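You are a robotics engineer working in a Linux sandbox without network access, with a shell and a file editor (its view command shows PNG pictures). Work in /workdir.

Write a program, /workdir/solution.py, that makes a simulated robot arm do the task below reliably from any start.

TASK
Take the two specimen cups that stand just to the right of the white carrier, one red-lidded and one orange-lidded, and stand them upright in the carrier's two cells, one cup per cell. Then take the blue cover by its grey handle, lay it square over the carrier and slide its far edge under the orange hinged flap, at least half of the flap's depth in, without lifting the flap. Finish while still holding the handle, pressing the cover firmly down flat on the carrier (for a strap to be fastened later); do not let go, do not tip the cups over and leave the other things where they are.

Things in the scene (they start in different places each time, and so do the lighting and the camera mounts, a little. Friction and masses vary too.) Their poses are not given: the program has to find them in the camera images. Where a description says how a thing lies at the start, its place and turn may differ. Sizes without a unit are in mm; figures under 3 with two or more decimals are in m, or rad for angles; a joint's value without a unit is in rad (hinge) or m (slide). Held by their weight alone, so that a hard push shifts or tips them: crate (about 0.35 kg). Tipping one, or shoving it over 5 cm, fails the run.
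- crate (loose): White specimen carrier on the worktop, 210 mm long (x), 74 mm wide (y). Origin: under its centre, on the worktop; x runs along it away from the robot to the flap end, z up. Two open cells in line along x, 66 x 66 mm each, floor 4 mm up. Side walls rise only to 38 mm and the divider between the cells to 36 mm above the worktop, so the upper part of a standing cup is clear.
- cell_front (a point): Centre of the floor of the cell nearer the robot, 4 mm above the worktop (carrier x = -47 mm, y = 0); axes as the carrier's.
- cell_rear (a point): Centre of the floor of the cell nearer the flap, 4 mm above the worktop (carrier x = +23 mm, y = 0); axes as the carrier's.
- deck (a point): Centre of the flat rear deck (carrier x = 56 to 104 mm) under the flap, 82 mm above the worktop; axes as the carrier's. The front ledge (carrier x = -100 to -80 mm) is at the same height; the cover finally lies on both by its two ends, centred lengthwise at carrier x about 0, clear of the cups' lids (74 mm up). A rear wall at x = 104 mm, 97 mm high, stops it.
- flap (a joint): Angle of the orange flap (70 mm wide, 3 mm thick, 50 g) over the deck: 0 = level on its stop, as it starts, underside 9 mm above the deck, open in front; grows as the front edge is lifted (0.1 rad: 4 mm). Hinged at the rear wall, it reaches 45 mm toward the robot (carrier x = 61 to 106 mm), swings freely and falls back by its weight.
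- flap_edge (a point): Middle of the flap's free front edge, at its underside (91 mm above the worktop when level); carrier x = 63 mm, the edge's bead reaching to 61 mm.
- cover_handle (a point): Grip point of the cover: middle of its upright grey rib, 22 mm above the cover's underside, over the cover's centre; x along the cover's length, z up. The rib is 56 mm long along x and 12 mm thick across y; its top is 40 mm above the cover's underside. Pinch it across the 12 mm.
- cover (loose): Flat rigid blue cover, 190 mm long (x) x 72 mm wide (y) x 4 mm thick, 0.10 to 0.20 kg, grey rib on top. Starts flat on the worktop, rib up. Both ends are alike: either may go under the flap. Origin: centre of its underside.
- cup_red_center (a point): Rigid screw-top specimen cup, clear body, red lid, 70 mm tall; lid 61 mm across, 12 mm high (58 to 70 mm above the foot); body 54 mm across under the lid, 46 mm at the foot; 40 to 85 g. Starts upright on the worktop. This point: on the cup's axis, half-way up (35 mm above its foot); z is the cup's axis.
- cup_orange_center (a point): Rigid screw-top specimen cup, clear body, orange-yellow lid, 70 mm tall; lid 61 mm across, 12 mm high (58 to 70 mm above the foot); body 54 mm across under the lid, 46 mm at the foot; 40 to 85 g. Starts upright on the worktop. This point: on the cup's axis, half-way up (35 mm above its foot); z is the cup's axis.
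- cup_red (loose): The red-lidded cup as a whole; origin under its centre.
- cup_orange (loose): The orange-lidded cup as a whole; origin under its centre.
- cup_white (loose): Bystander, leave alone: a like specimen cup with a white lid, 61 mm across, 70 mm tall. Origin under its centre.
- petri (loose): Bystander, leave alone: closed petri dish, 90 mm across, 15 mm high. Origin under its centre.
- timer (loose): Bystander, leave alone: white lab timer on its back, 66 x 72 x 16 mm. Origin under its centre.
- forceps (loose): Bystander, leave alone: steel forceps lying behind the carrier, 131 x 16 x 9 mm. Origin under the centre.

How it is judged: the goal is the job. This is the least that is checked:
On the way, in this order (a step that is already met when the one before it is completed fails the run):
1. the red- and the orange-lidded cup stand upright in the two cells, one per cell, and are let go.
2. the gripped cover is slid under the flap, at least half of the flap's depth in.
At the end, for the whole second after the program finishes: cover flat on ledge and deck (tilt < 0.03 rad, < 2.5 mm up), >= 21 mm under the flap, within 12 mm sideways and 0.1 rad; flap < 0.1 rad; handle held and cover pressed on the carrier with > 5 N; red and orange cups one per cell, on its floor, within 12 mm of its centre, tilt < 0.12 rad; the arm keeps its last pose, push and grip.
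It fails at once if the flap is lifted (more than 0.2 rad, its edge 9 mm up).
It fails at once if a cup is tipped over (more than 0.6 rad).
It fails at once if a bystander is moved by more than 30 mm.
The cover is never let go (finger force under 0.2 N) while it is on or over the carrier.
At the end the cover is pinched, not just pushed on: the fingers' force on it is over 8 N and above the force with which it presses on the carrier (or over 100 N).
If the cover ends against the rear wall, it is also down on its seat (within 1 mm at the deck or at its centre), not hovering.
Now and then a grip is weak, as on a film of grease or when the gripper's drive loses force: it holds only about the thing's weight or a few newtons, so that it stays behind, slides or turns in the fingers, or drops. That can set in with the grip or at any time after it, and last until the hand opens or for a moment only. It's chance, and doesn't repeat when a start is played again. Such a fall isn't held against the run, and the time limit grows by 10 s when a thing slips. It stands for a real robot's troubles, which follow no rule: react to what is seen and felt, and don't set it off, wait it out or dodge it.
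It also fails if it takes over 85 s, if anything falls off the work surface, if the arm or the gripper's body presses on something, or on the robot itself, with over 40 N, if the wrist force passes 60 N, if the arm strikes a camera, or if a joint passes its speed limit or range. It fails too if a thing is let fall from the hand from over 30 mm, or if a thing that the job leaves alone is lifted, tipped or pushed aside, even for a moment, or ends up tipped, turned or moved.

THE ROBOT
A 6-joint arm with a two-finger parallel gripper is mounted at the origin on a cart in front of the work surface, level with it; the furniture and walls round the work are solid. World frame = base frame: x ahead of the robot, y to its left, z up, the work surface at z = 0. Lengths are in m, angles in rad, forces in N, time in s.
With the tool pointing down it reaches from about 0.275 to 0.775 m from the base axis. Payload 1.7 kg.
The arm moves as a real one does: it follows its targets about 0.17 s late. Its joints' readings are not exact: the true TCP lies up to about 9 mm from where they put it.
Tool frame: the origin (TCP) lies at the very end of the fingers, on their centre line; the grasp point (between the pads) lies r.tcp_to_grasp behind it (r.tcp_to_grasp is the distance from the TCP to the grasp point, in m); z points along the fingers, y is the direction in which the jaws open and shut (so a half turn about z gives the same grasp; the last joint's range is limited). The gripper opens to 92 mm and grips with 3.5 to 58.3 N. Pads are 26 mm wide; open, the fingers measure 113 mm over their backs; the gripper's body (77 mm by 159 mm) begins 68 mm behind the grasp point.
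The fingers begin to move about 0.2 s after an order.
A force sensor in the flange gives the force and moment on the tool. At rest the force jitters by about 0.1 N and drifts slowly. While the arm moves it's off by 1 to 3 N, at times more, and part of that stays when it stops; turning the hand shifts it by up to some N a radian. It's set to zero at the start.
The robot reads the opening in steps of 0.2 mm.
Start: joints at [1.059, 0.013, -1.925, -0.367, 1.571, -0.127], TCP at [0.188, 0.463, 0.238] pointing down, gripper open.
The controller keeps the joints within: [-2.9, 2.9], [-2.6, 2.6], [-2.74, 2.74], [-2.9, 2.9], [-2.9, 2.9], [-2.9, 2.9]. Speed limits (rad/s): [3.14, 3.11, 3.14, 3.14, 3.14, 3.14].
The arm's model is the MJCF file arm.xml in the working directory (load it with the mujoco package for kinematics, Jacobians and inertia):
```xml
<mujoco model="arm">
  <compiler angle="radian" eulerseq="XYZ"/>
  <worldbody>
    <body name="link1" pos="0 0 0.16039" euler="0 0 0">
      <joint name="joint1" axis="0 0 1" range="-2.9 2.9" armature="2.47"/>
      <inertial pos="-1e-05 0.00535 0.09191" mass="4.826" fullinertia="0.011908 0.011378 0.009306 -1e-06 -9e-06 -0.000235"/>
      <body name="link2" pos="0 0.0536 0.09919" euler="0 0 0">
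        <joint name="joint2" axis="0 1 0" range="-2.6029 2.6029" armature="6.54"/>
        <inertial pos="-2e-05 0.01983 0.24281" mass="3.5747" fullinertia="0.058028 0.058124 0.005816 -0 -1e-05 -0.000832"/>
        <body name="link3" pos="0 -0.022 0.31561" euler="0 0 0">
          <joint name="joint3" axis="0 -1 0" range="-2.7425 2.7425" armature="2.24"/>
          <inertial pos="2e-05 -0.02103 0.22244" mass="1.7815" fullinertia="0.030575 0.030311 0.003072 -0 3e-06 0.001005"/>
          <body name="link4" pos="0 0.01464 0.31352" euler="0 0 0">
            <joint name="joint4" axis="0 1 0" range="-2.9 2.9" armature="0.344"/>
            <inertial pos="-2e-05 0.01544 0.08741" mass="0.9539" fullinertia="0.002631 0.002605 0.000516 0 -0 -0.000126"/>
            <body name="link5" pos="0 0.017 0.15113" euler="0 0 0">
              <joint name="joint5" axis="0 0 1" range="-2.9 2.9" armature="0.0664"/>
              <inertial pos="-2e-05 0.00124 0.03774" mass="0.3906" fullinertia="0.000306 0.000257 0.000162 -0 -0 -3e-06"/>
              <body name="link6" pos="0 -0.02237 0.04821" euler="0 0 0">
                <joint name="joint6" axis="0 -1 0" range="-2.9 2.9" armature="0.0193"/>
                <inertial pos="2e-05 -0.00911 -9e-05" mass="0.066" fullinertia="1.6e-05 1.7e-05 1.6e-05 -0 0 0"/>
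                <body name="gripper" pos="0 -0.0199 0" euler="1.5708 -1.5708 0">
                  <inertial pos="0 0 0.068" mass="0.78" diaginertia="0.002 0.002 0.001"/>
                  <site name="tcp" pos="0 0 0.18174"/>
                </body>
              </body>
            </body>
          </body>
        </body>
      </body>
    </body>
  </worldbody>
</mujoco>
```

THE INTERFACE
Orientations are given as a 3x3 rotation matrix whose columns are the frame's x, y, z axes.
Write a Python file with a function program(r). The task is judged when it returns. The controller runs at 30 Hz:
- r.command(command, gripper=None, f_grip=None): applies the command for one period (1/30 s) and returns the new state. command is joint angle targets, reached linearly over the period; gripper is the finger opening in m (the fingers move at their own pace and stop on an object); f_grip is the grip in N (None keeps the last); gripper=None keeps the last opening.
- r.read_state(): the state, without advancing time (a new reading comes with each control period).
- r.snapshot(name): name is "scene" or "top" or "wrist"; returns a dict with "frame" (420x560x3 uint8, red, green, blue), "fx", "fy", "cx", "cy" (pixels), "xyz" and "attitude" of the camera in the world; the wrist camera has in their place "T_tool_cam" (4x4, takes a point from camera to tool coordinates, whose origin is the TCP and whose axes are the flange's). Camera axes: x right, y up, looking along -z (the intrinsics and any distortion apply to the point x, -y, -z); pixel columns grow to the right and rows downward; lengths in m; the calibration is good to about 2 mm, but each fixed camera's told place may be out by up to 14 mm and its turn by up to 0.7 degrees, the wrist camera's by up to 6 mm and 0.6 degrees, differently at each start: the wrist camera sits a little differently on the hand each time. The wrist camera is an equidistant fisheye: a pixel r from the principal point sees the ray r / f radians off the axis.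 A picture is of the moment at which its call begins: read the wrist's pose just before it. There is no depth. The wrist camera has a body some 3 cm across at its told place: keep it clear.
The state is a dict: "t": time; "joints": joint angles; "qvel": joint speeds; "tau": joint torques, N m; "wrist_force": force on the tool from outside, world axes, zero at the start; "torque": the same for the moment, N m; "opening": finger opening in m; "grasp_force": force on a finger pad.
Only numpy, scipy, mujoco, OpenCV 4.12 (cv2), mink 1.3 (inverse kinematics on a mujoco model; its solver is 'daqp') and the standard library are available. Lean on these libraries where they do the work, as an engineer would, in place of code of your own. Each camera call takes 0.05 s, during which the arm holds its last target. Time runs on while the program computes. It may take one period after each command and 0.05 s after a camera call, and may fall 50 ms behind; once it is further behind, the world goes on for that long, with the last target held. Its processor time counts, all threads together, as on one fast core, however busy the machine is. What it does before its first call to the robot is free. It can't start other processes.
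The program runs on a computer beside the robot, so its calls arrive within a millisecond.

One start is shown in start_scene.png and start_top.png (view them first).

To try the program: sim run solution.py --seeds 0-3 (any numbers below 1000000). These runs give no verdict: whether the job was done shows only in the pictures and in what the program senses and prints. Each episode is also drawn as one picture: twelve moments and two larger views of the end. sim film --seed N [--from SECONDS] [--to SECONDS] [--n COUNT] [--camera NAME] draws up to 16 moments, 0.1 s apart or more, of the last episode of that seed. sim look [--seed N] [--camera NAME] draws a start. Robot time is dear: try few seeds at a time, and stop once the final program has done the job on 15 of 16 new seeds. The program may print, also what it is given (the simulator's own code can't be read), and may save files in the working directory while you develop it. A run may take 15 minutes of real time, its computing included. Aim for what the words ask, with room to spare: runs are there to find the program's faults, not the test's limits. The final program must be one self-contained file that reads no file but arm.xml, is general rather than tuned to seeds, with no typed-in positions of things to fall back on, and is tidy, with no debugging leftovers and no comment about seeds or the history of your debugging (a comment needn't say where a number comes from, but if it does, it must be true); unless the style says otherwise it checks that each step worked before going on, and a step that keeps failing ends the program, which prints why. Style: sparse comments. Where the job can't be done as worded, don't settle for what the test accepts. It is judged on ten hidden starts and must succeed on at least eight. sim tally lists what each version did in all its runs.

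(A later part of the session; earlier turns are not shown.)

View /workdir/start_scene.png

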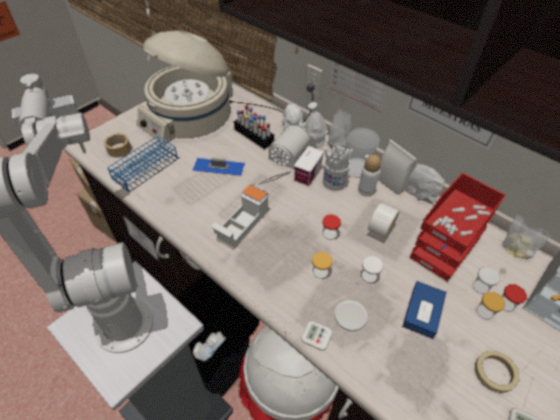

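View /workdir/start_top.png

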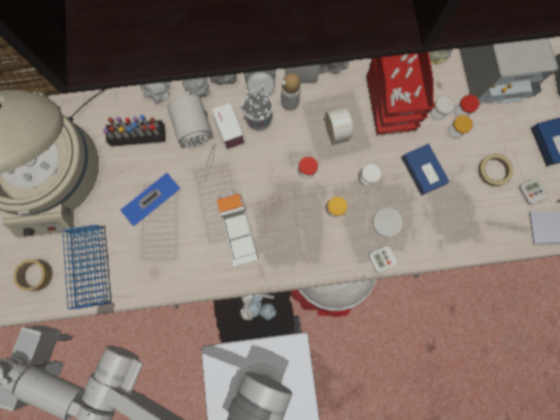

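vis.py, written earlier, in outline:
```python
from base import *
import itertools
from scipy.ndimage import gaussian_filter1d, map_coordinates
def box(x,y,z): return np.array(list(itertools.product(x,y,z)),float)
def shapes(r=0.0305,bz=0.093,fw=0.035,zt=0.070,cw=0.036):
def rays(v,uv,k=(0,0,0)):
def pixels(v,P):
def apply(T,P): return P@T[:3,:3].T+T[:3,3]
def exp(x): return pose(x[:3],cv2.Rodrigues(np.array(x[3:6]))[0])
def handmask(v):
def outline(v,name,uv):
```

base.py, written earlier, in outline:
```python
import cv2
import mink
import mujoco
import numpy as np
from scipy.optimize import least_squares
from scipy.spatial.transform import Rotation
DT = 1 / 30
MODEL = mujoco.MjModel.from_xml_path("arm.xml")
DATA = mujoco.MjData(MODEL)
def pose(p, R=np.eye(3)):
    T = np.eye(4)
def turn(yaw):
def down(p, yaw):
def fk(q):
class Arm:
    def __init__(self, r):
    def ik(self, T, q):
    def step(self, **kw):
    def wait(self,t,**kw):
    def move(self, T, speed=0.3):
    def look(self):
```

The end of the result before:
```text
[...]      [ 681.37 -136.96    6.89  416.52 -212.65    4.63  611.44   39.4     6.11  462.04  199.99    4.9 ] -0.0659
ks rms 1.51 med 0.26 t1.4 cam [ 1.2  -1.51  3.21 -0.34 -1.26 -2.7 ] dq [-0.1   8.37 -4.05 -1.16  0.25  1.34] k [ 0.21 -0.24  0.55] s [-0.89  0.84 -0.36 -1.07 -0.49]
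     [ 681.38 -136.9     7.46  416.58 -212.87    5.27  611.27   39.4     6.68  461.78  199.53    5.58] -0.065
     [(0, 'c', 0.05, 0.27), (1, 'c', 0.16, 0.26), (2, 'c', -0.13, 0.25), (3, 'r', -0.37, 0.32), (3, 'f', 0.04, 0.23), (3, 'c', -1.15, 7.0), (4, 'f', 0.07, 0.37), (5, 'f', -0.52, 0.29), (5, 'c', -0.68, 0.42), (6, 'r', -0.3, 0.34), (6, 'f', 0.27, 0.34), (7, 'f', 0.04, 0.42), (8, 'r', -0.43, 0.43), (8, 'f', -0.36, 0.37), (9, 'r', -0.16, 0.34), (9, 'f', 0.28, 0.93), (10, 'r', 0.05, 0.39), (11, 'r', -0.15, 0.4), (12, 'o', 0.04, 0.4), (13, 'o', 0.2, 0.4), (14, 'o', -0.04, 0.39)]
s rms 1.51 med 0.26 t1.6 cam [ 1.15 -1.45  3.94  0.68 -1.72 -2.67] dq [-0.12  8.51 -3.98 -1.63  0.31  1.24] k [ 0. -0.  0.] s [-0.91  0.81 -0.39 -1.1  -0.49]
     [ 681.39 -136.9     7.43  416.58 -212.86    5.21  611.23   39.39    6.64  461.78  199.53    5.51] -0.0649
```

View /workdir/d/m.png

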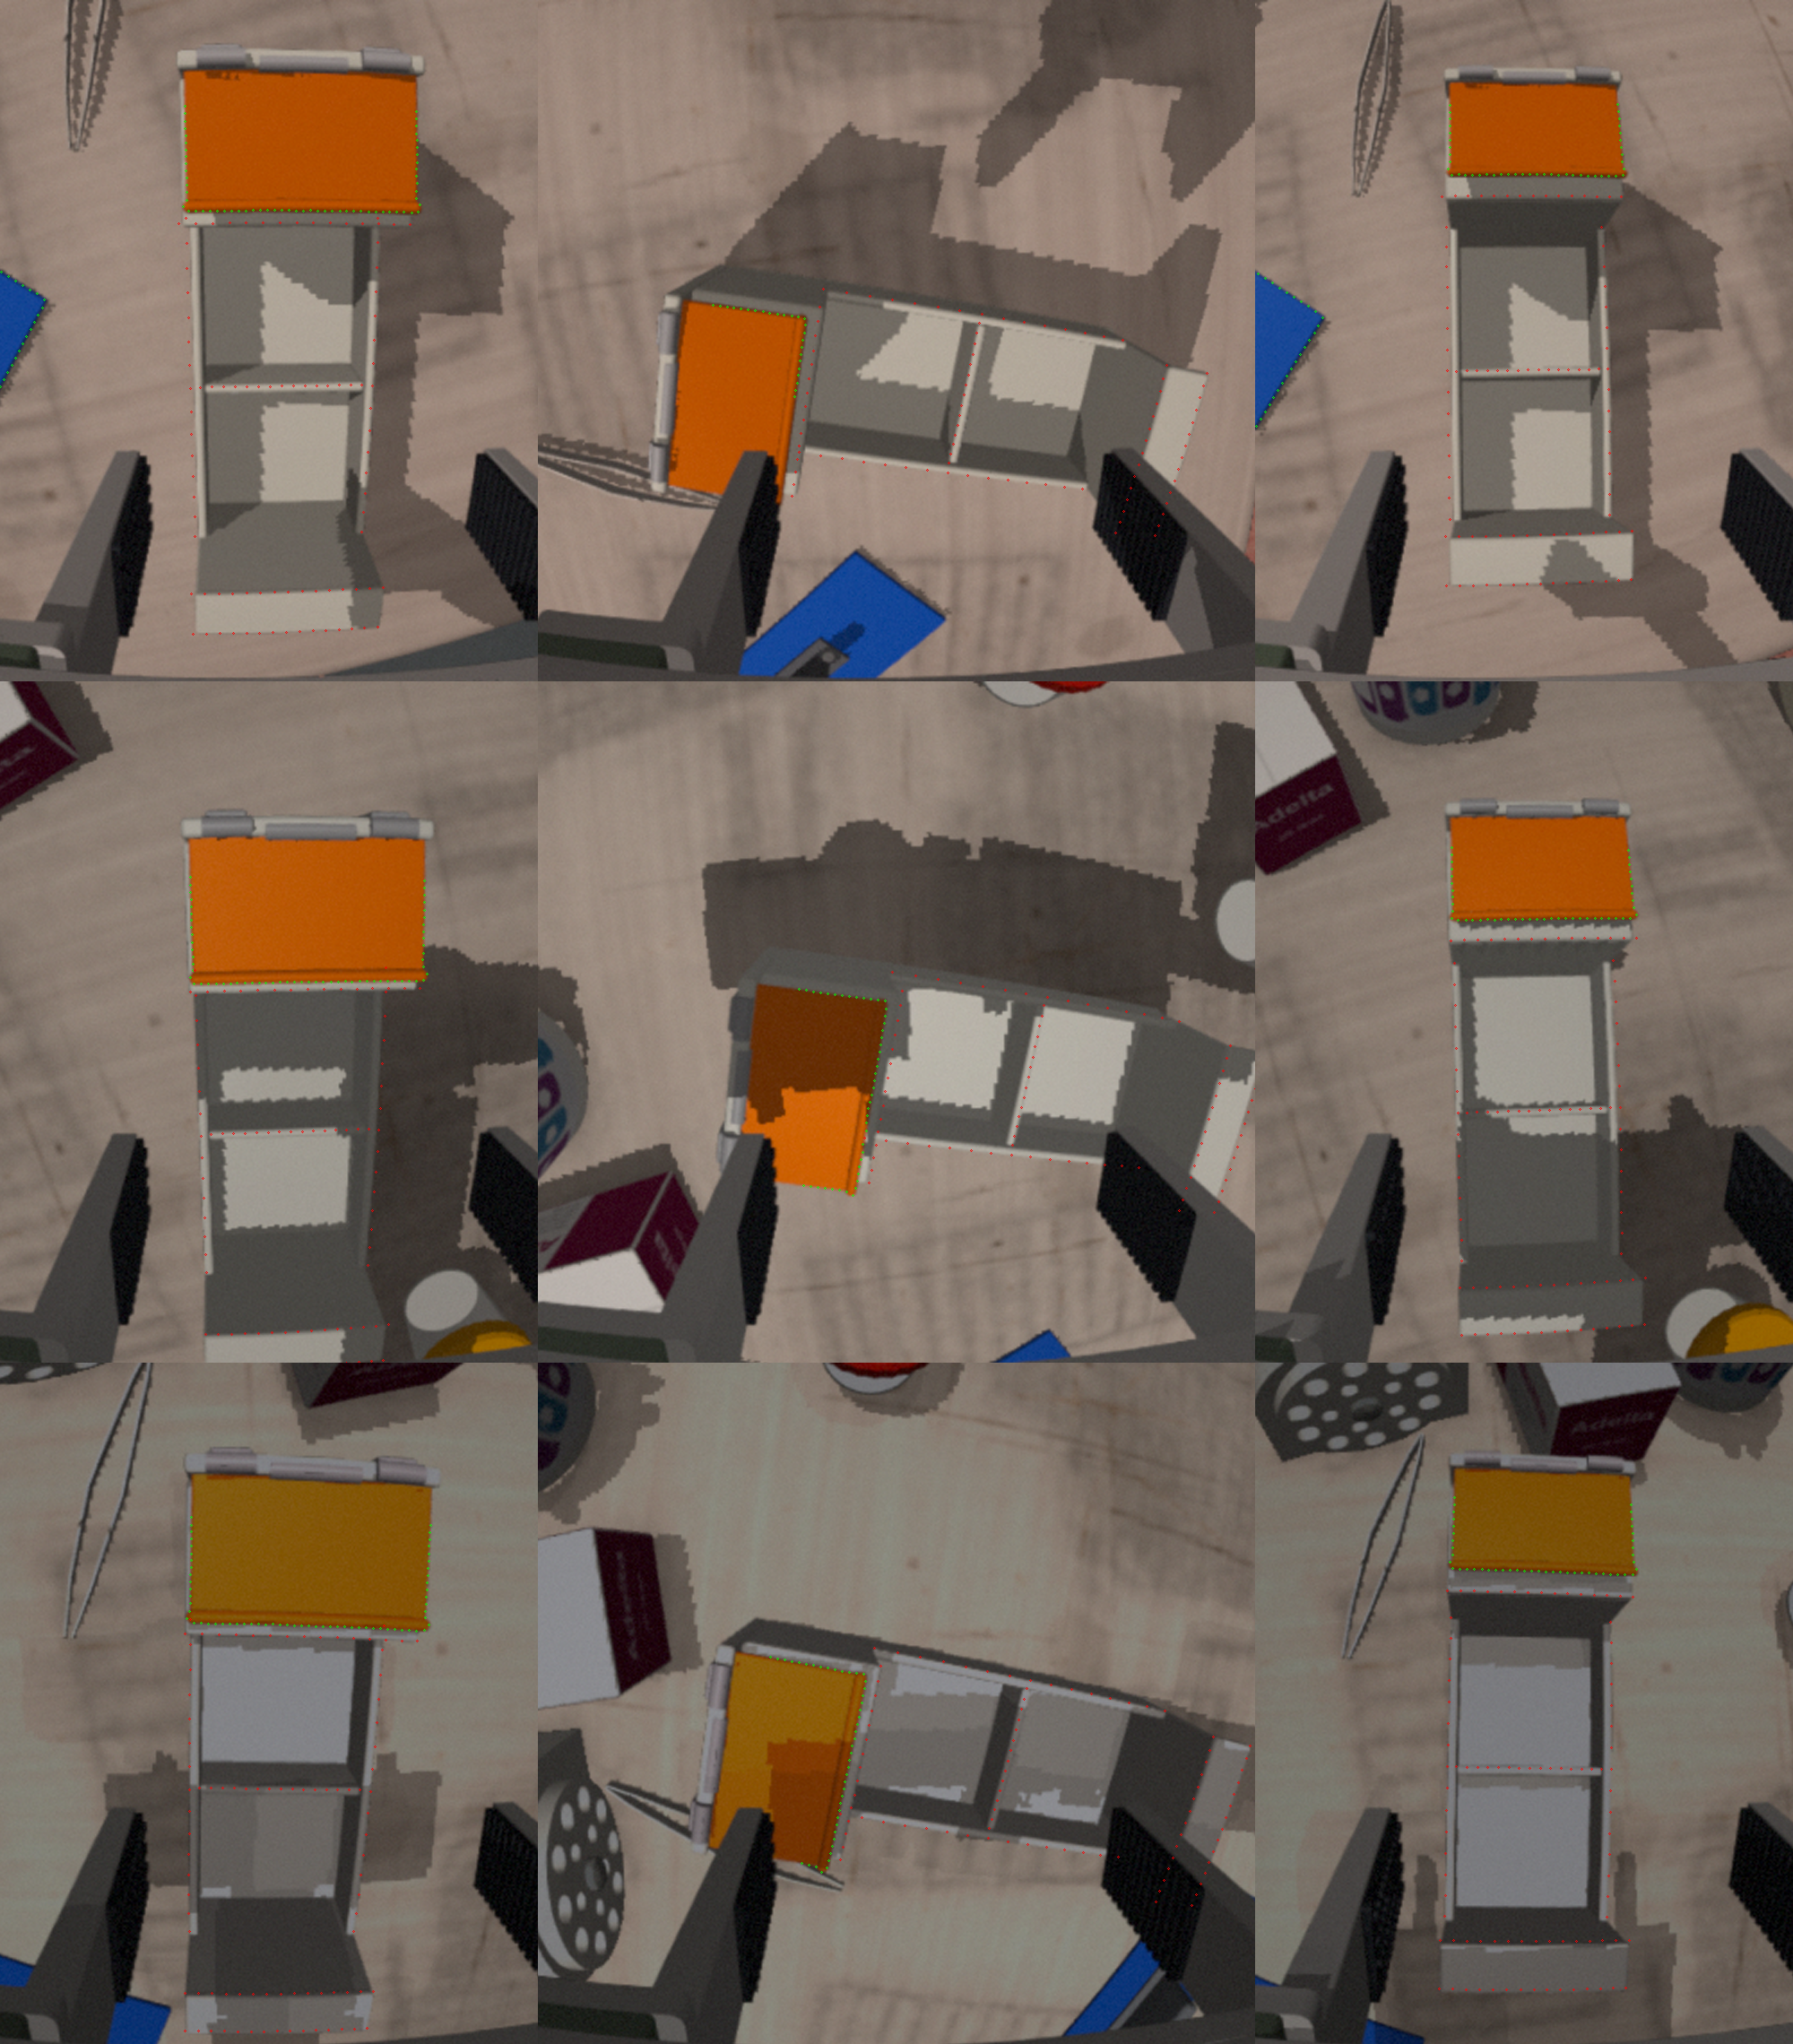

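```bash
cd /workdir; cat > t3.py <<'E'
from vis import *
import vis,pickle,glob,time,sys
np.set_printoptions(precision=2,suppress=True,linewidth=160)
names=['red','orange','flap','cover']
def grav(q):
    DATA.qpos[:]=q; mujoco.mj_forward(MODEL,DATA); return DATA.qfrc_bias.copy()
def run(p,free,use=None,S0=[.0305,.093,.035,.070,.036]):
    o=p['o']; x0=[]
    for n in names:
        c,y=o[n]
        if n=='flap': c=c-0.083*np.array([np.cos(y),np.sin(y)])
        x0+=[*c,y]
    x0=np.r_[np.zeros(12),x0,np.zeros(12)]
    on=lambda c:(1 if c in free else 1e-4)
    sig=np.r_[[.003]*3,[.006]*3,[.003]*6,[.05,.05,.3]*4,np.array([.005,1.5,1.5])*on('k'),np.array([.001]*5)*on('s'),np.array([4e-4,4e-4,1e-3])*on('c'),on('b')]
    for v in p['views']: v['g']=grav(v['state']['joints'])
    def dq(x,v): return x[6:12]-np.r_[0,x[32:35],0,0]*v['g']
    def cam(x,v): 
        T=v['T_tool_cam']; return fk(v['state']['joints']+dq(x,v))@pose(x[:3])@T@exp([0,0,0,*x[3:6]])
    def obj(x,n): i=12+3*names.index(n); return pose([x[i],x[i+1],0],turn(x[i+2]))
    S=shapes(); obs=[]
    for iv,v in enumerate(p['views'][:15]):
        if use and iv not in use: continue
        for n in names:
            P=apply(np.linalg.inv(cam(x0,v))@obj(x0,n),S[n]); uv=pixels(v,P.mean(0)[None])[0]
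            if not(100<uv[0]<460 and 50<uv[1]<300): continue
            c=outline(v,n,uv)
            if c is None or len(c)<20: continue
            if n=='flap':
                T=np.linalg.inv(obj(x0,n))@cam(x0,v); d=rays(v,c); d=np.c_[d[:,0],-d[:,1],-np.ones(len(d))]@T[:3,:3].T
                X=(T[:3,3]+d*((0.094-T[2,3])/d[:,2:]))[:,0]; c=c[X<X.min()+0.034]
            obs.append((iv,v,n,c))
    def parts(x):
        S=shapes(*(np.array(S0)+x[27:32]))
        out=[]
        for iv,v,n,c in obs:
            xy=rays(v,c,x[24:27]); out.append(x[35]+dist(xy,apply(np.linalg.inv(cam(x,v))@obj(x,n),S[n]))*v['fx']/(1+0.7*(xy**2).sum(1)))
        return out
    def f(u,sc):
        r=np.concatenate(parts(x0+u*sig)); return np.r_[0.6*r/np.sqrt(1+abs(r)/sc),u]
    t=time.time(); u=np.zeros(len(x0))
    for sc in (20,1): u=least_squares(f,u,args=(sc,),max_nfev=10).x
    x=x0+u*sig; R=parts(x)
    print('%5s'%free,'rms %.2f med %.3f'%(np.sqrt(np.mean(np.concatenate(R)**2)),np.median(abs(np.concatenate(R)))),'cam',x[:6]*1e3,'dq',x[6:12]*1e3,'k',x[24:27]*[100,1,1],'s',x[27:32]*1e3,'c',x[32:35]*1e3,'b%.2f'%x[35])
    out=[]
    for n,iv in (('red',10),('orange',13),('flap',4),('cover',1)):
        v=p['views'][iv];q=v['state']['joints']; E=fk(q)@np.linalg.inv(fk(q+dq(x,v))); T=E@obj(x,n); out+=[*T[:3,3]*1e3]
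    print('         ',np.array(out),obj(x,'flap')[1,0].round(4))
if __name__=='__main__':
  for f in sorted(glob.glob('d/p1_*')):
    p=pickle.load(open(f,'rb'))
    run(p,'s');run(p,'sc');run(p,'scb');run(p,'scbk');print()
E
python3 t3.py; python3 - <<'E'
import cv2,numpy as np,pickle,glob
from vis import *
p=pickle.load(open(sorted(glob.glob('d/p1_*'))[0],'rb')); v=p['views']
a=cv2.resize(v[2]['frame'][120:250,170:330,::-1],None,fx=5,fy=5,interpolation=cv2.INTER_CUBIC)
b=cv2.resize(v[1]['frame'][100:230,250:410,::-1],None,fx=5,fy=5,interpolation=cv2.INTER_CUBIC)
c=cv2.resize(v[15]['frame'][240:370,200:520,::-1],None,fx=5,fy=5,interpolation=cv2.INTER_CUBIC)
w=v[15];Ti=np.linalg.inv(pose([.005,-.0005,-.001])@w['T_tool_cam']@exp([0,0,0,.0015,.006,.003]));o=w['state']['opening']/2
for q in pixels(w,apply(Ti,box((-.013,.013),(-o,o),(0,-.01,-.02,-.03,-.04,-.05)))): cv2.circle(c,tuple(((q-[200,240])*5+2).astype(int)),3,(0,128,0),-1)
cv2.imwrite('d/m.png',(np.vstack([np.hstack([a,b]),c])/255.)**.7*255)
E
```

View /workdir/d/m.png

```text
    s rms 0.33 med 0.187 cam [ 5.87 -0.21 -1.47  0.01  7.5   3.07] dq [-0.04  7.56 -2.93 -1.3   1.14 -0.1 ] k [-0.  0.  0.] s [-0.72  1.68 -0.42 -1.64 -0.45] c [-0. -0. -0.] b0.00
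          [ 378.11 -315.5     4.61  568.02 -393.76    6.3   496.76   97.75    4.81  585.4   287.13    5.97] -0.235
   sc rms 0.31 med 0.182 cam [ 6.07 -0.2  -0.99 -0.64  7.61  3.62] dq [-0.05  7.35 -3.63 -0.17  0.99 -0.22] k [-0.  0.  0.] s [-0.69  1.61 -0.4  -1.72 -0.43] c [ 0.03 -0.28  0.11] b0.00
          [ 378.17 -315.52    4.17  568.04 -393.75    5.81  496.8    97.74    4.26  585.46  287.2     5.54] -0.2345
  scb rms 0.25 med 0.115 cam [ 4.97 -0.12 -0.93  1.6   7.51  2.8 ] dq [-0.05  5.61 -5.22  0.06  1.44 -0.05] k [0. 0. 0.] s [-0.37  1.2  -0.1  -1.74  0.11] c [ 0.06 -0.01  0.16] b0.83
          [ 378.04 -315.52    5.38  568.06 -393.78    7.43  496.05   97.96    5.62  584.95  286.85    7.03] -0.2345
 scbk rms 0.25 med 0.117 cam [ 4.95 -0.03 -0.98  1.04  5.35  2.66] dq [-0.05  5.56 -5.28  0.05  1.33 -0.15] k [0.02 0.91 0.24] s [-0.37  1.22 -0.11 -1.7   0.11] c [ 0.06 -0.    0.15] b0.84
          [ 378.03 -315.53    5.39  568.05 -393.79    7.44  496.02   97.97    5.63  584.94  286.85    7.04] -0.2345

    s rms 0.35 med 0.174 cam [ 3.93 -2.1   0.72  1.93 -6.54 -4.87] dq [-0.03  6.68 -5.1   1.04 -0.19  0.67] k [-0. -0.  0.] s [-0.51  1.52 -0.35 -1.46 -0.28] c [ 0. -0. -0.] b0.00
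          [ 573.6  -276.66    6.72  454.89 -146.09    5.41  608.16  -86.44    6.53  548.97  194.99    6.27] -0.2427
   sc rms 0.36 med 0.188 cam [ 3.67 -2.04  0.11  2.75 -6.37 -4.65] dq [-0.03  4.26 -4.74  0.72 -0.11  0.63] k [-0. -0.  0.] s [-0.54  1.37 -0.39 -1.25 -0.28] c [0.15 0.04 0.34] b0.00
          [ 573.79 -276.73    7.65  454.76 -146.09    5.48  608.27  -86.48    7.34  548.93  195.      6.81] -0.2424
  scb rms 0.34 med 0.167 cam [ 3.03 -1.81  1.56  3.76 -6.01 -4.38] dq [-0.03  4.17 -4.52  0.25 -0.2   0.59] k [ 0. -0.  0.] s [-0.28  1.27 -0.19 -1.43  0.06] c [0.13 0.13 0.16] b0.62
          [ 573.76 -276.69    7.43  454.76 -146.06    5.36  607.66  -86.34    7.16  548.88  194.95    6.62] -0.2421
 scbk rms 0.34 med 0.167 cam [ 3.03 -1.9   1.4   2.65 -4.35 -4.07] dq [-0.03  4.14 -4.49  0.26 -0.14  0.62] k [ 0.09 -0.73  0.46] s [-0.26  1.28 -0.17 -1.43  0.08] c [0.13 0.12 0.17] b0.65
          [ 573.76 -276.69    7.4   454.76 -146.06    5.34  607.63  -86.34    7.12  548.88  194.94    6.58] -0.2418

    s rms 0.32 med 0.168 cam [ 1.29 -1.62  2.71  1.47 -1.98 -2.89] dq [-0.04  6.9  -5.25  0.78  0.32  0.47] k [-0. -0.  0.] s [-0.68  1.5  -0.26 -1.36 -0.29] c [ 0. -0.  0.] b0.00
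          [ 681.34 -136.9     7.4   416.59 -212.89    5.46  611.6    39.37    6.7   461.89  199.68    5.77] -0.064
   sc rms 0.33 med 0.168 cam [ 1.02 -1.54  2.7   2.36 -1.73 -2.78] dq [-0.04  5.28 -5.41  0.9   0.14  0.46] k [-0. -0.  0.] s [-0.7   1.48 -0.3  -1.38 -0.29] c [ 0.08 -0.05  0.4 ] b0.00
          [ 681.48 -136.91    7.83  416.53 -212.9     5.35  611.65   39.39    6.88  461.9   199.66    5.73] -0.064
  scb rms 0.31 med 0.150 cam [ 0.56 -1.44  3.95  2.98 -1.82 -2.65] dq [-0.04  5.16 -5.37  0.39  0.13  0.42] k [ 0. -0.  0.] s [-0.46  1.34 -0.11 -1.56  0.  ] c [0.06 0.04 0.21] b0.55
          [ 681.4  -136.91    7.57  416.51 -212.88    5.28  611.08   39.41    6.71  461.83  199.58    5.6 ] -0.0639
 scbk rms 0.31 med 0.148 cam [ 0.61 -1.47  3.54  2.28 -1.49 -2.55] dq [-0.04  5.06 -5.25  0.37  0.14  0.42] k [ 0.25 -0.18  0.36] s [-0.42  1.36 -0.07 -1.54  0.05] c [0.06 0.03 0.21] b0.64
          [ 681.39 -136.91    7.49  416.5  -212.88    5.19  610.99   39.41    6.62  461.82  199.58    5.51] -0.0638

[ WARN:0@0.504] global loadsave.cpp:1063 imwrite_ Unsupported depth image for selected encoder is fallbacked to CV_8U.
```

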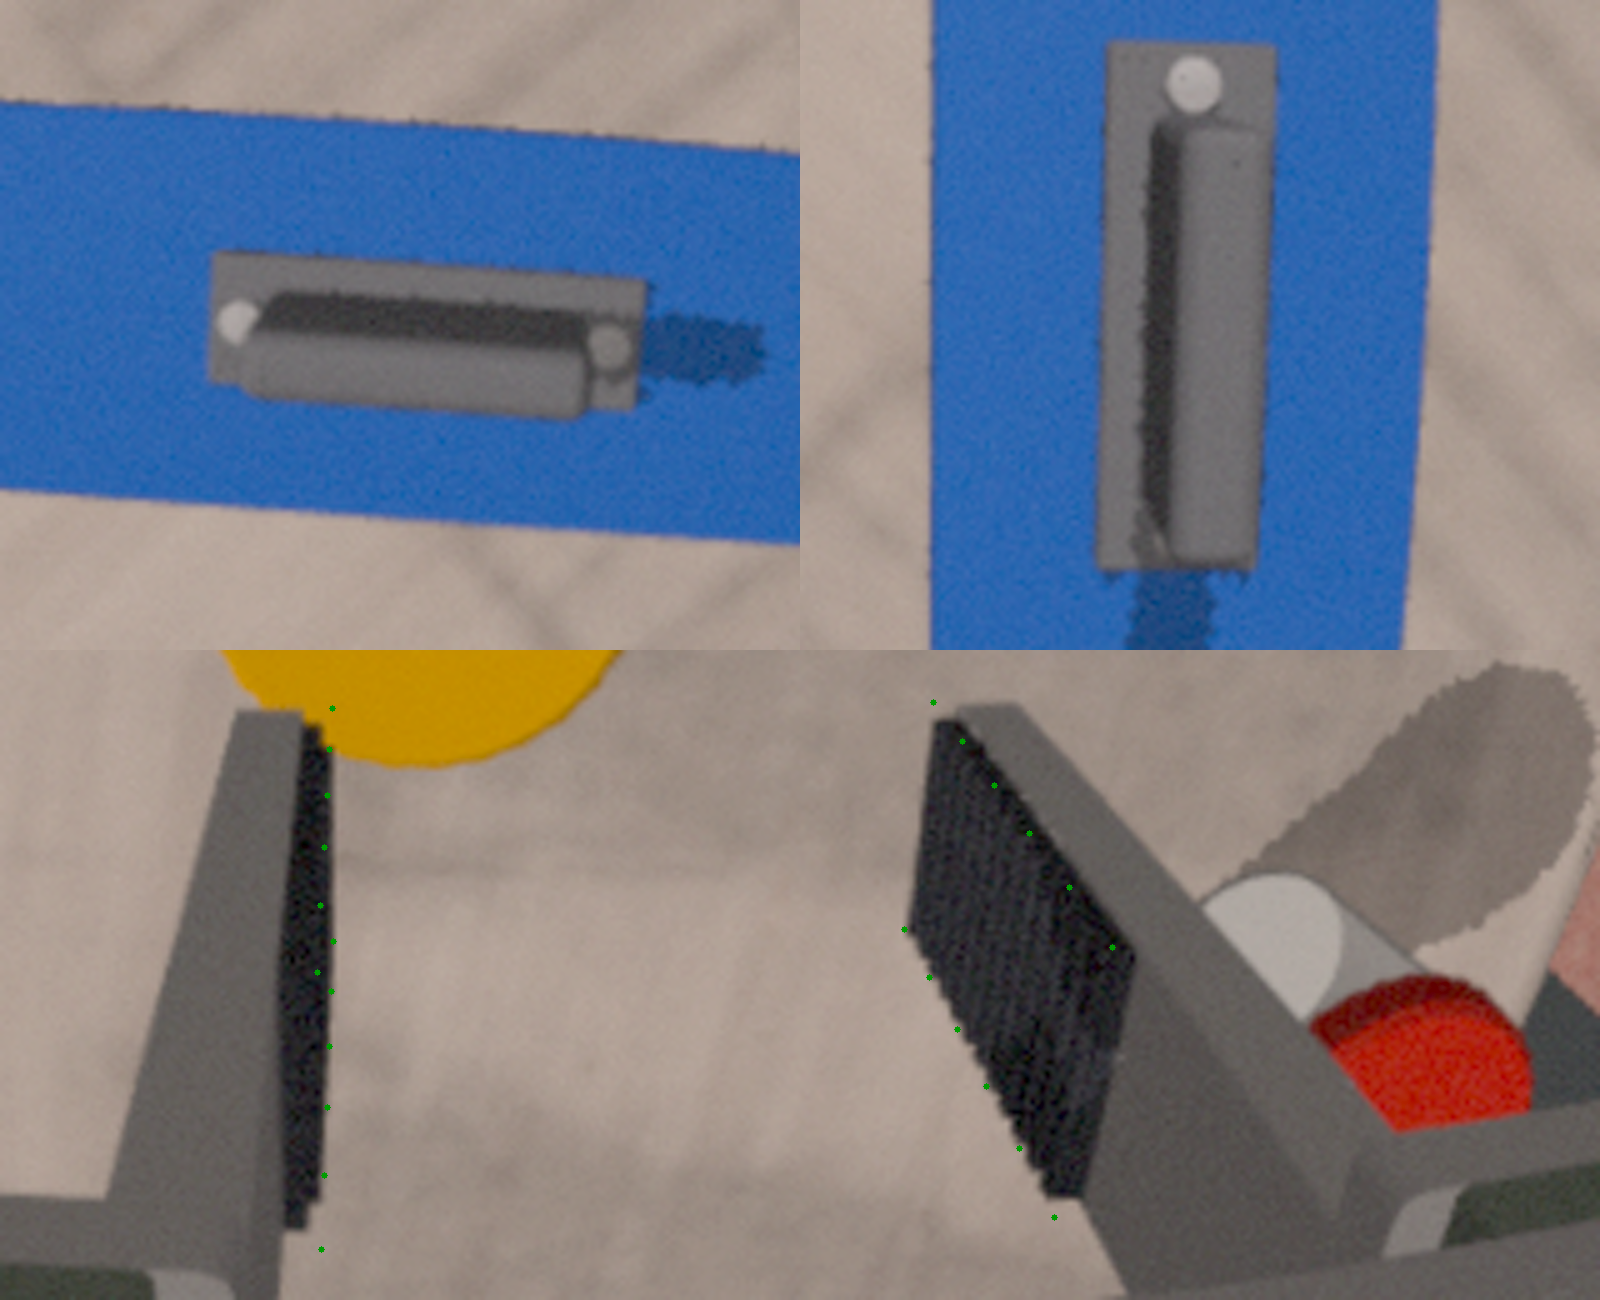

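```bash
cd /workdir; python3 - <<'E'
import cv2,numpy as np,pickle,glob
p=pickle.load(open(sorted(glob.glob('d/p1_*'))[1],'rb'))
a=cv2.resize(p['top']['frame'][40:240,0:400,::-1],None,fx=4,fy=4,interpolation=cv2.INTER_CUBIC)
b=cv2.resize(p['scene']['frame'][50:250,50:450,::-1],None,fx=4,fy=4,interpolation=cv2.INTER_CUBIC)
cv2.imwrite('d/m.png',np.vstack([a,b]))
E
```

View /workdir/d/m.png

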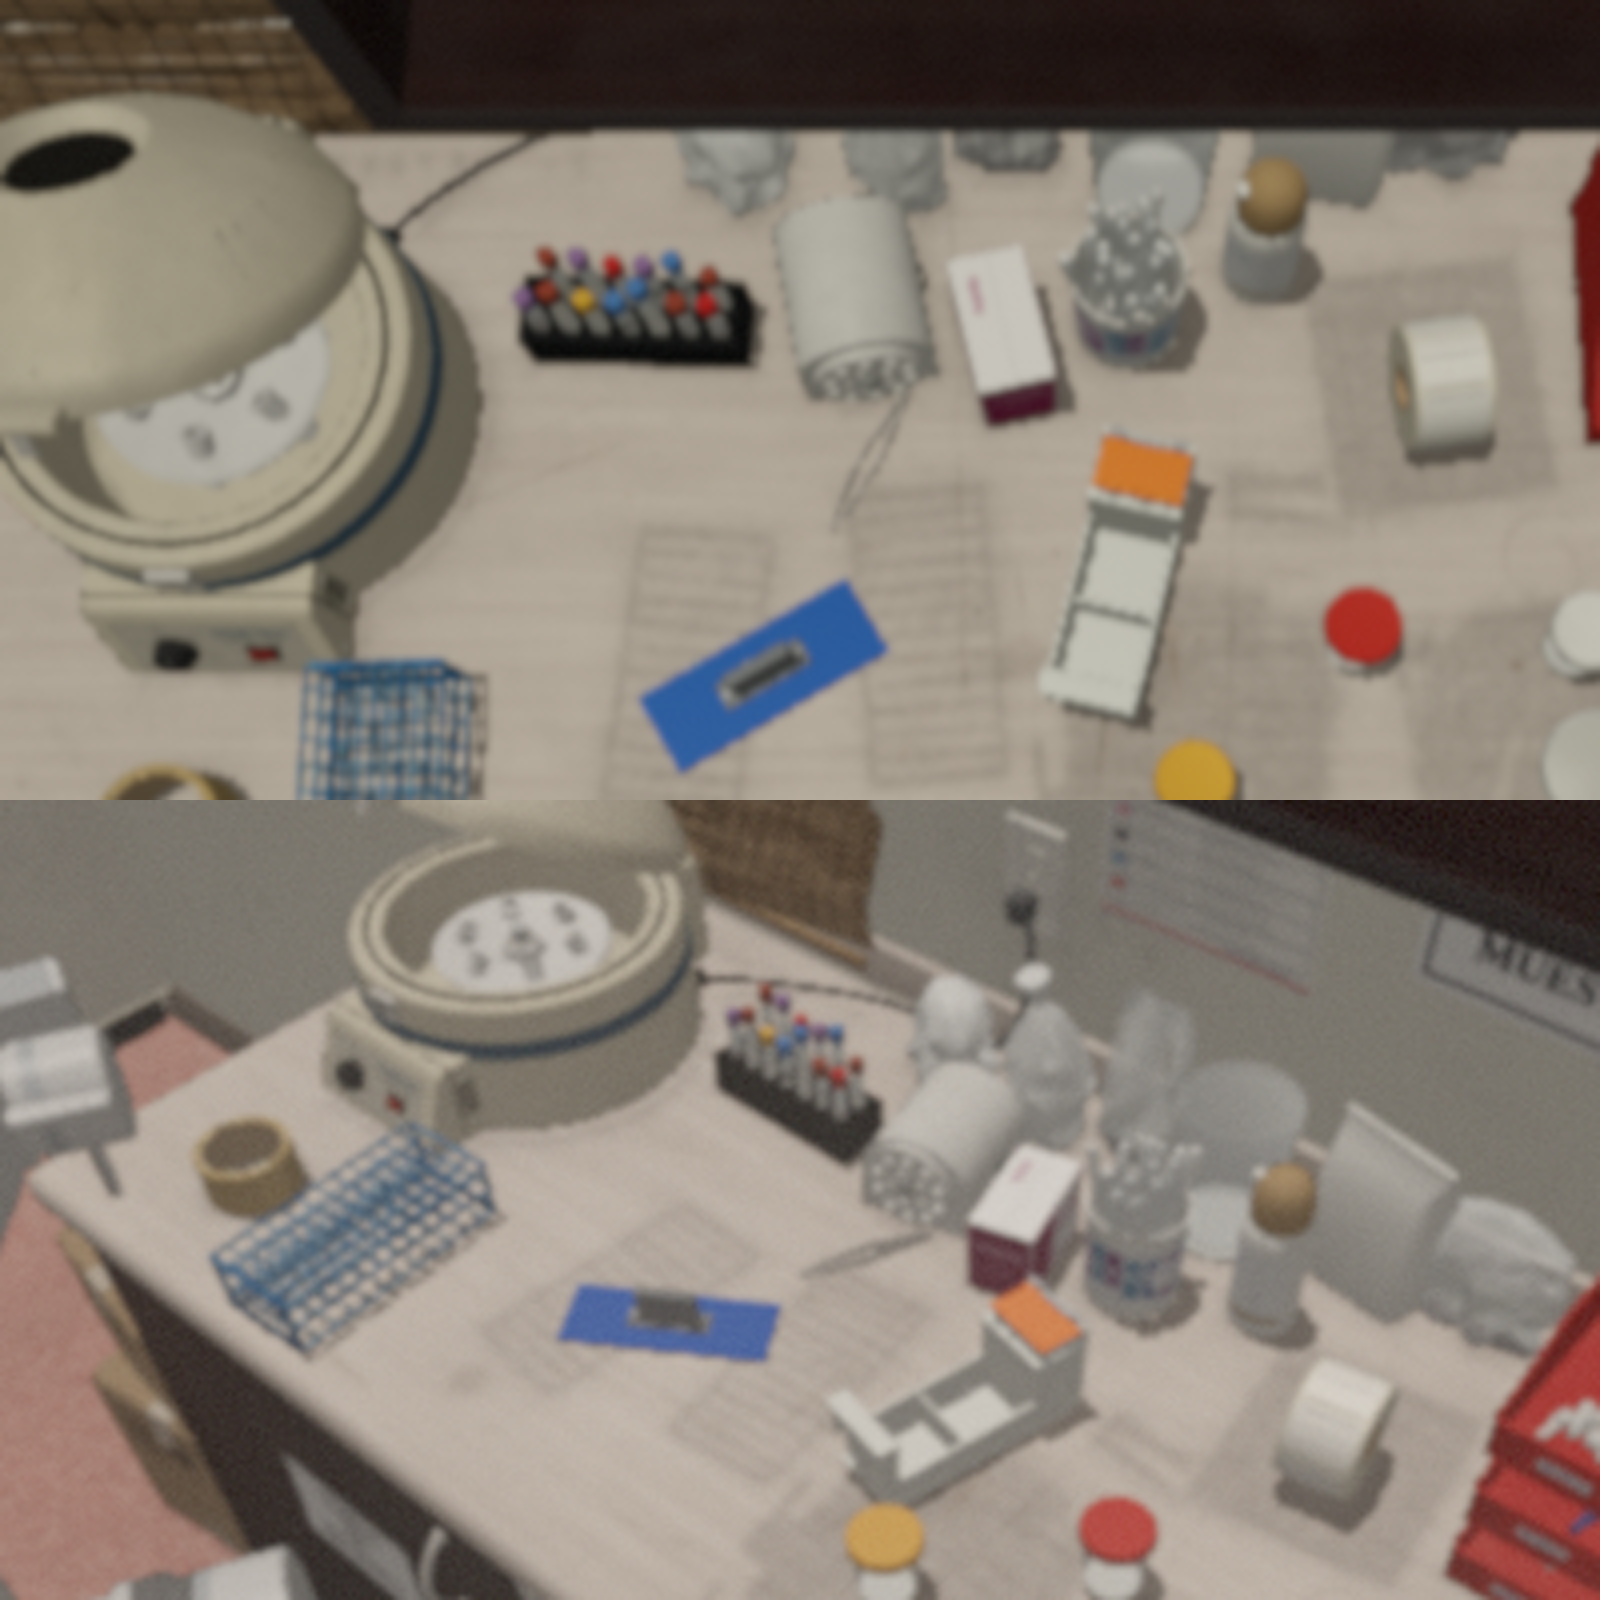

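```bash
cd /workdir; python3 - <<'E'
import cv2,numpy as np,pickle,glob
p=pickle.load(open(sorted(glob.glob('d/p1_*'))[1],'rb'))
def ray(c,u,v): d=c['attitude']@[(u-c['cx'])/c['fx'],-(v-c['cy'])/c['fy'],-1]; return c['xyz'],d
for n,a,b in [('flap',(1143,470),(1037,1320)),('ball',(1272,195),(1283,1197)),('swab',(1125,235),(1145,1160)),('roll',(1447,365),(1350,1385)),('rack',(440,663),(490,1172)),('centr',(400,350),(655,965)),('box',(985,320),(1028,1197))]:
    o1,d1=ray(p['top'],a[0]/4,a[1]/4+40);o2,d2=ray(p['scene'],b[0]/4+50,(b[1]-800)/4+50)
    t=np.linalg.lstsq(np.c_[d1,-d2],o2-o1,rcond=None)[0]; print(n,(o1+t[0]*d1).round(3),(o2+t[1]*d2).round(3))
L=p['log']; 
from base import fk
for q,s in L[60:260:3]: print(round(s['t'],2),(fk(q)[:3,3]*1e3).round(1),((fk(s['joints'])-fk(q))[:3,3]*1e3).round(1),s['wrist_force'].round(1))
E
```

```text
flap [ 0.692 -0.11   0.088] [ 0.688 -0.106  0.087]
ball [ 0.895 -0.21   0.137] [ 0.892 -0.207  0.135]
swab [ 0.861 -0.098  0.142] [ 0.855 -0.093  0.139]
roll [ 0.772 -0.345  0.097] [ 0.775 -0.348  0.099]
rack [0.555 0.433 0.049] [0.552 0.435 0.049]
centr [0.769 0.439 0.152] [0.784 0.429 0.154]
box [0.831 0.014 0.054] [0.833 0.013 0.055]
2.13 [540.  180.1 160. ] [-2.3  0.9  0.3] [  2.9 -11.4  -1.1]
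2.23 [540.  180.1 160. ] [-1.2  0.5  0.3] [  2.4 -10.9  -0.9]
2.33 [540.  180.1 160. ] [-0.7  0.4  0.4] [  2.6 -10.7  -0.7]
2.43 [540.  180.1 160. ] [-0.4  0.3  0.3] [  2.3 -11.3  -0.9]
2.53 [540.  180.1 160. ] [-0.3  0.2  0.1] [  2.1 -11.4  -0.7]
2.68 [540.  180.1 156. ] [-0.1  0.1  4. ] [  2.7 -11.6  -0.9]
2.78 [540.  180.1 137.8] [ 1.4  0.4 21.9] [  3.4 -11.3  -0.7]
2.88 [540.  180.1 115. ] [ 3.5  0.8 36. ] [  3.7 -12.2   1.2]
2.98 [540.  180.1 101. ] [ 2.8  0.6 29.8] [  2.9 -12.2   0.1]
3.08 [540.  180.1 100. ] [ 0.8  0.2 10.8] [  3.8 -10.8  -0.8]
3.18 [540.  180.1 100. ] [-0.2 -0.1  1.5] [  3.  -12.3  -1.2]
3.28 [540.  180.1 100. ] [0.7 0.1 1.3] [  2.9 -11.8   0.5]
3.38 [540.  180.1 100. ] [1.  0.2 1.6] [  2.8 -11.8  -0.1]
3.48 [540.  180.1 100. ] [0.7 0.1 1.3] [  2.4 -11.4   0.3]
3.58 [540.  180.1 100. ] [0.5 0.1 1. ] [  2.4 -11.5   0.1]
3.73 [540.  180.1 100.4] [0.4 0.1 0.5] [  2.5 -11.3  -0.3]
3.83 [540.  180.1 102.5] [ 0.3  0.  -1.8] [  2.8 -11.9   0.2]
3.93 [540.  180.1 106.3] [ 0.2 -0.  -5.7] [  2.3 -10.8  -0.5]
4.03 [540.  180.1 111.6] [ -1.4  -0.3 -11.3] [  3.1 -10.4  -0.1]
4.13 [540.  180.1 117.9] [ -2.3  -0.5 -14.5] [  4.5 -12.6  -0.7]
4.23 [540.  180.1 125.1] [ -2.1  -0.5 -15.7] [  4.8 -11.2  -0.2]
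4.33 [540.  180.1 132.5] [ -1.8  -0.4 -16.4] [ 4.1 -8.6 -0.8]
4.43 [540.  180.1 139.7] [ -1.7  -0.4 -16.4] [ 4.9 -6.9 -0.5]
4.53 [540.  180.1 146.4] [ -1.6  -0.4 -15.7] [ 5.8 -5.3 -1.1]
4.63 [540.  180.1 152.1] [ -1.5  -0.3 -14.4] [ 5.4 -4.6 -0.8]
4.73 [540.  180.1 156.4] [ -1.3  -0.3 -12.4] [ 5.3 -4.6 -0.1]
4.83 [540.  180.1 159.1] [-1.2 -0.3 -9.9] [ 4.7 -3.3 -0.8]
4.93 [540.  180.1 160. ] [-1.2 -0.3 -7.1] [ 4.6 -1.6 -0.7]
5.03 [540.  180.1 160. ] [-1.1 -0.3 -5.1] [ 4.1 -2.7 -0.4]
5.13 [540.  180.1 160. ] [-1.2 -0.3 -4.2] [ 3.2 -2.8 -0.9]
5.23 [540.  180.1 160. ] [-0.8 -0.2 -2.7] [ 3.7 -2.9  0.1]
5.33 [540.  180.1 160. ] [-0.4 -0.1 -1.4] [ 3.6 -2.3 -0.8]
5.43 [540.  180.1 160. ] [-0.2 -0.1 -0.7] [ 3.7 -2.4 -0.6]
5.53 [540.  180.1 160. ] [-0.1 -0.  -0.5] [ 3.8 -2.7 -0.8]
5.68 [542.1 173.1 161. ] [-2.1  6.9 -1.2] [ 3.8 -2.3 -0.4]
5.78 [548.1 152.8 164.1] [-7.1 23.4 -3.8] [ 3.7 -1.9 -0.1]
5.88 [557.4 121.4 168.8] [-12.3  41.1  -6.6] [ 3.9 -2.8  0.6]
5.98 [569.   82.1 174.6] [-16.4  55.7  -8.6] [ 4.6 -0.7  0.5]
6.08 [581.7  39.  181.1] [-18.7  64.9  -9.6] [ 4.3 -1.5 -1.7]
6.18 [594.2  -3.3 187.4] [-18.8  67.4  -7. ] [ 4.4 -4.3  0.9]
6.28 [605.2 -40.4 192.9] [-16.8  62.7  -4.6] [ 3.3 -5.3  0.1]
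6.38 [613.5 -68.4 197.1] [-13.6  51.3  -2.9] [ 4.9 -6.8  0.2]
6.48 [618.2 -84.4 199.5] [-8.9 34.2 -0.5] [ 4.5 -7.7  0. ]
6.58 [619.1 -87.6 200. ] [-3.4 14.3  2.3] [ 4.8 -7.8 -0.2]
6.68 [619.1 -87.6 200. ] [-0.6  3.5  3.1] [ 6.2 -7.1  0. ]
6.78 [619.1 -87.6 200. ] [-0.5  1.3  1.6] [ 4.5 -6.8 -0.5]
6.88 [619.1 -87.6 200. ] [-0.5  1.1  0.7] [ 4.8 -6.2 -0.6]
6.98 [619.1 -87.6 200. ] [-0.2  0.9  0.5] [ 4.6 -6.3 -0.3]
7.08 [619.1 -87.6 200. ] [-0.1  0.6  0.4] [ 4.9 -6.5 -0.7]
7.23 [619.1 -87.6 198.8] [-0.   0.3  1.3] [ 5.  -6.  -0.4]
7.33 [619.1 -87.6 182.5] [-0.   0.1 17. ] [ 4.7 -6.7 -0.8]
7.43 [619.1 -87.6 155.9] [ 2.4 -0.5 37.9] [ 5.7 -7.2  1.2]
7.53 [619.1 -87.6 134.7] [ 2.4 -0.5 39. ] [ 6.  -6.2  0.3]
7.63 [619.1 -87.6 130. ] [ 0.6 -0.1 18.7] [ 4.7 -6.6 -1.4]
7.73 [619.1 -87.6 130. ] [-1.   0.3  3.1] [ 5.1 -5.9 -1.8]
7.83 [619.1 -87.6 130. ] [-0.1  0.   0.8] [ 5.5 -6.6 -0.1]
7.93 [619.1 -87.6 130. ] [ 0.9 -0.2  1.7] [ 6.1 -6.6 -0.2]
8.03 [619.1 -87.6 130. ] [ 0.6 -0.1  1.3] [ 5.7 -7.  -0.2]
8.13 [619.1 -87.6 130. ] [ 0.4 -0.1  1. ] [ 6.1 -6.7 -0.4]
8.28 [619.2 -87.6 130. ] [ 0.2 -0.   0.8] [ 5.7 -6.7 -0.1]
8.38 [620.  -87.8 130.6] [-0.6  0.2  0.2] [ 5.3 -6.6  0.4]
8.48 [621.7 -88.3 131.8] [-2.5  0.7 -1.6] [ 5.7 -7.1  0.3]
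8.58 [624.3 -88.9 133.6] [-4.3  1.2 -3.4] [ 5.2 -6.3 -1.2]
8.68 [627.5 -89.8 135.8] [-5.3  1.5 -4.1] [ 5.  -6.1 -1.2]
8.78 [631.1 -90.8 138.3] [-6.   1.8 -4.5] [ 6.2 -4.7 -0.1]
8.88 [634.9 -91.8 140.9] [-6.4  2.  -4.8] [ 4.2 -3.4 -1.2]
8.98 [638.6 -92.8 143.4] [-6.5  2.  -4.8] [ 3.5 -3.1  0.7]
```

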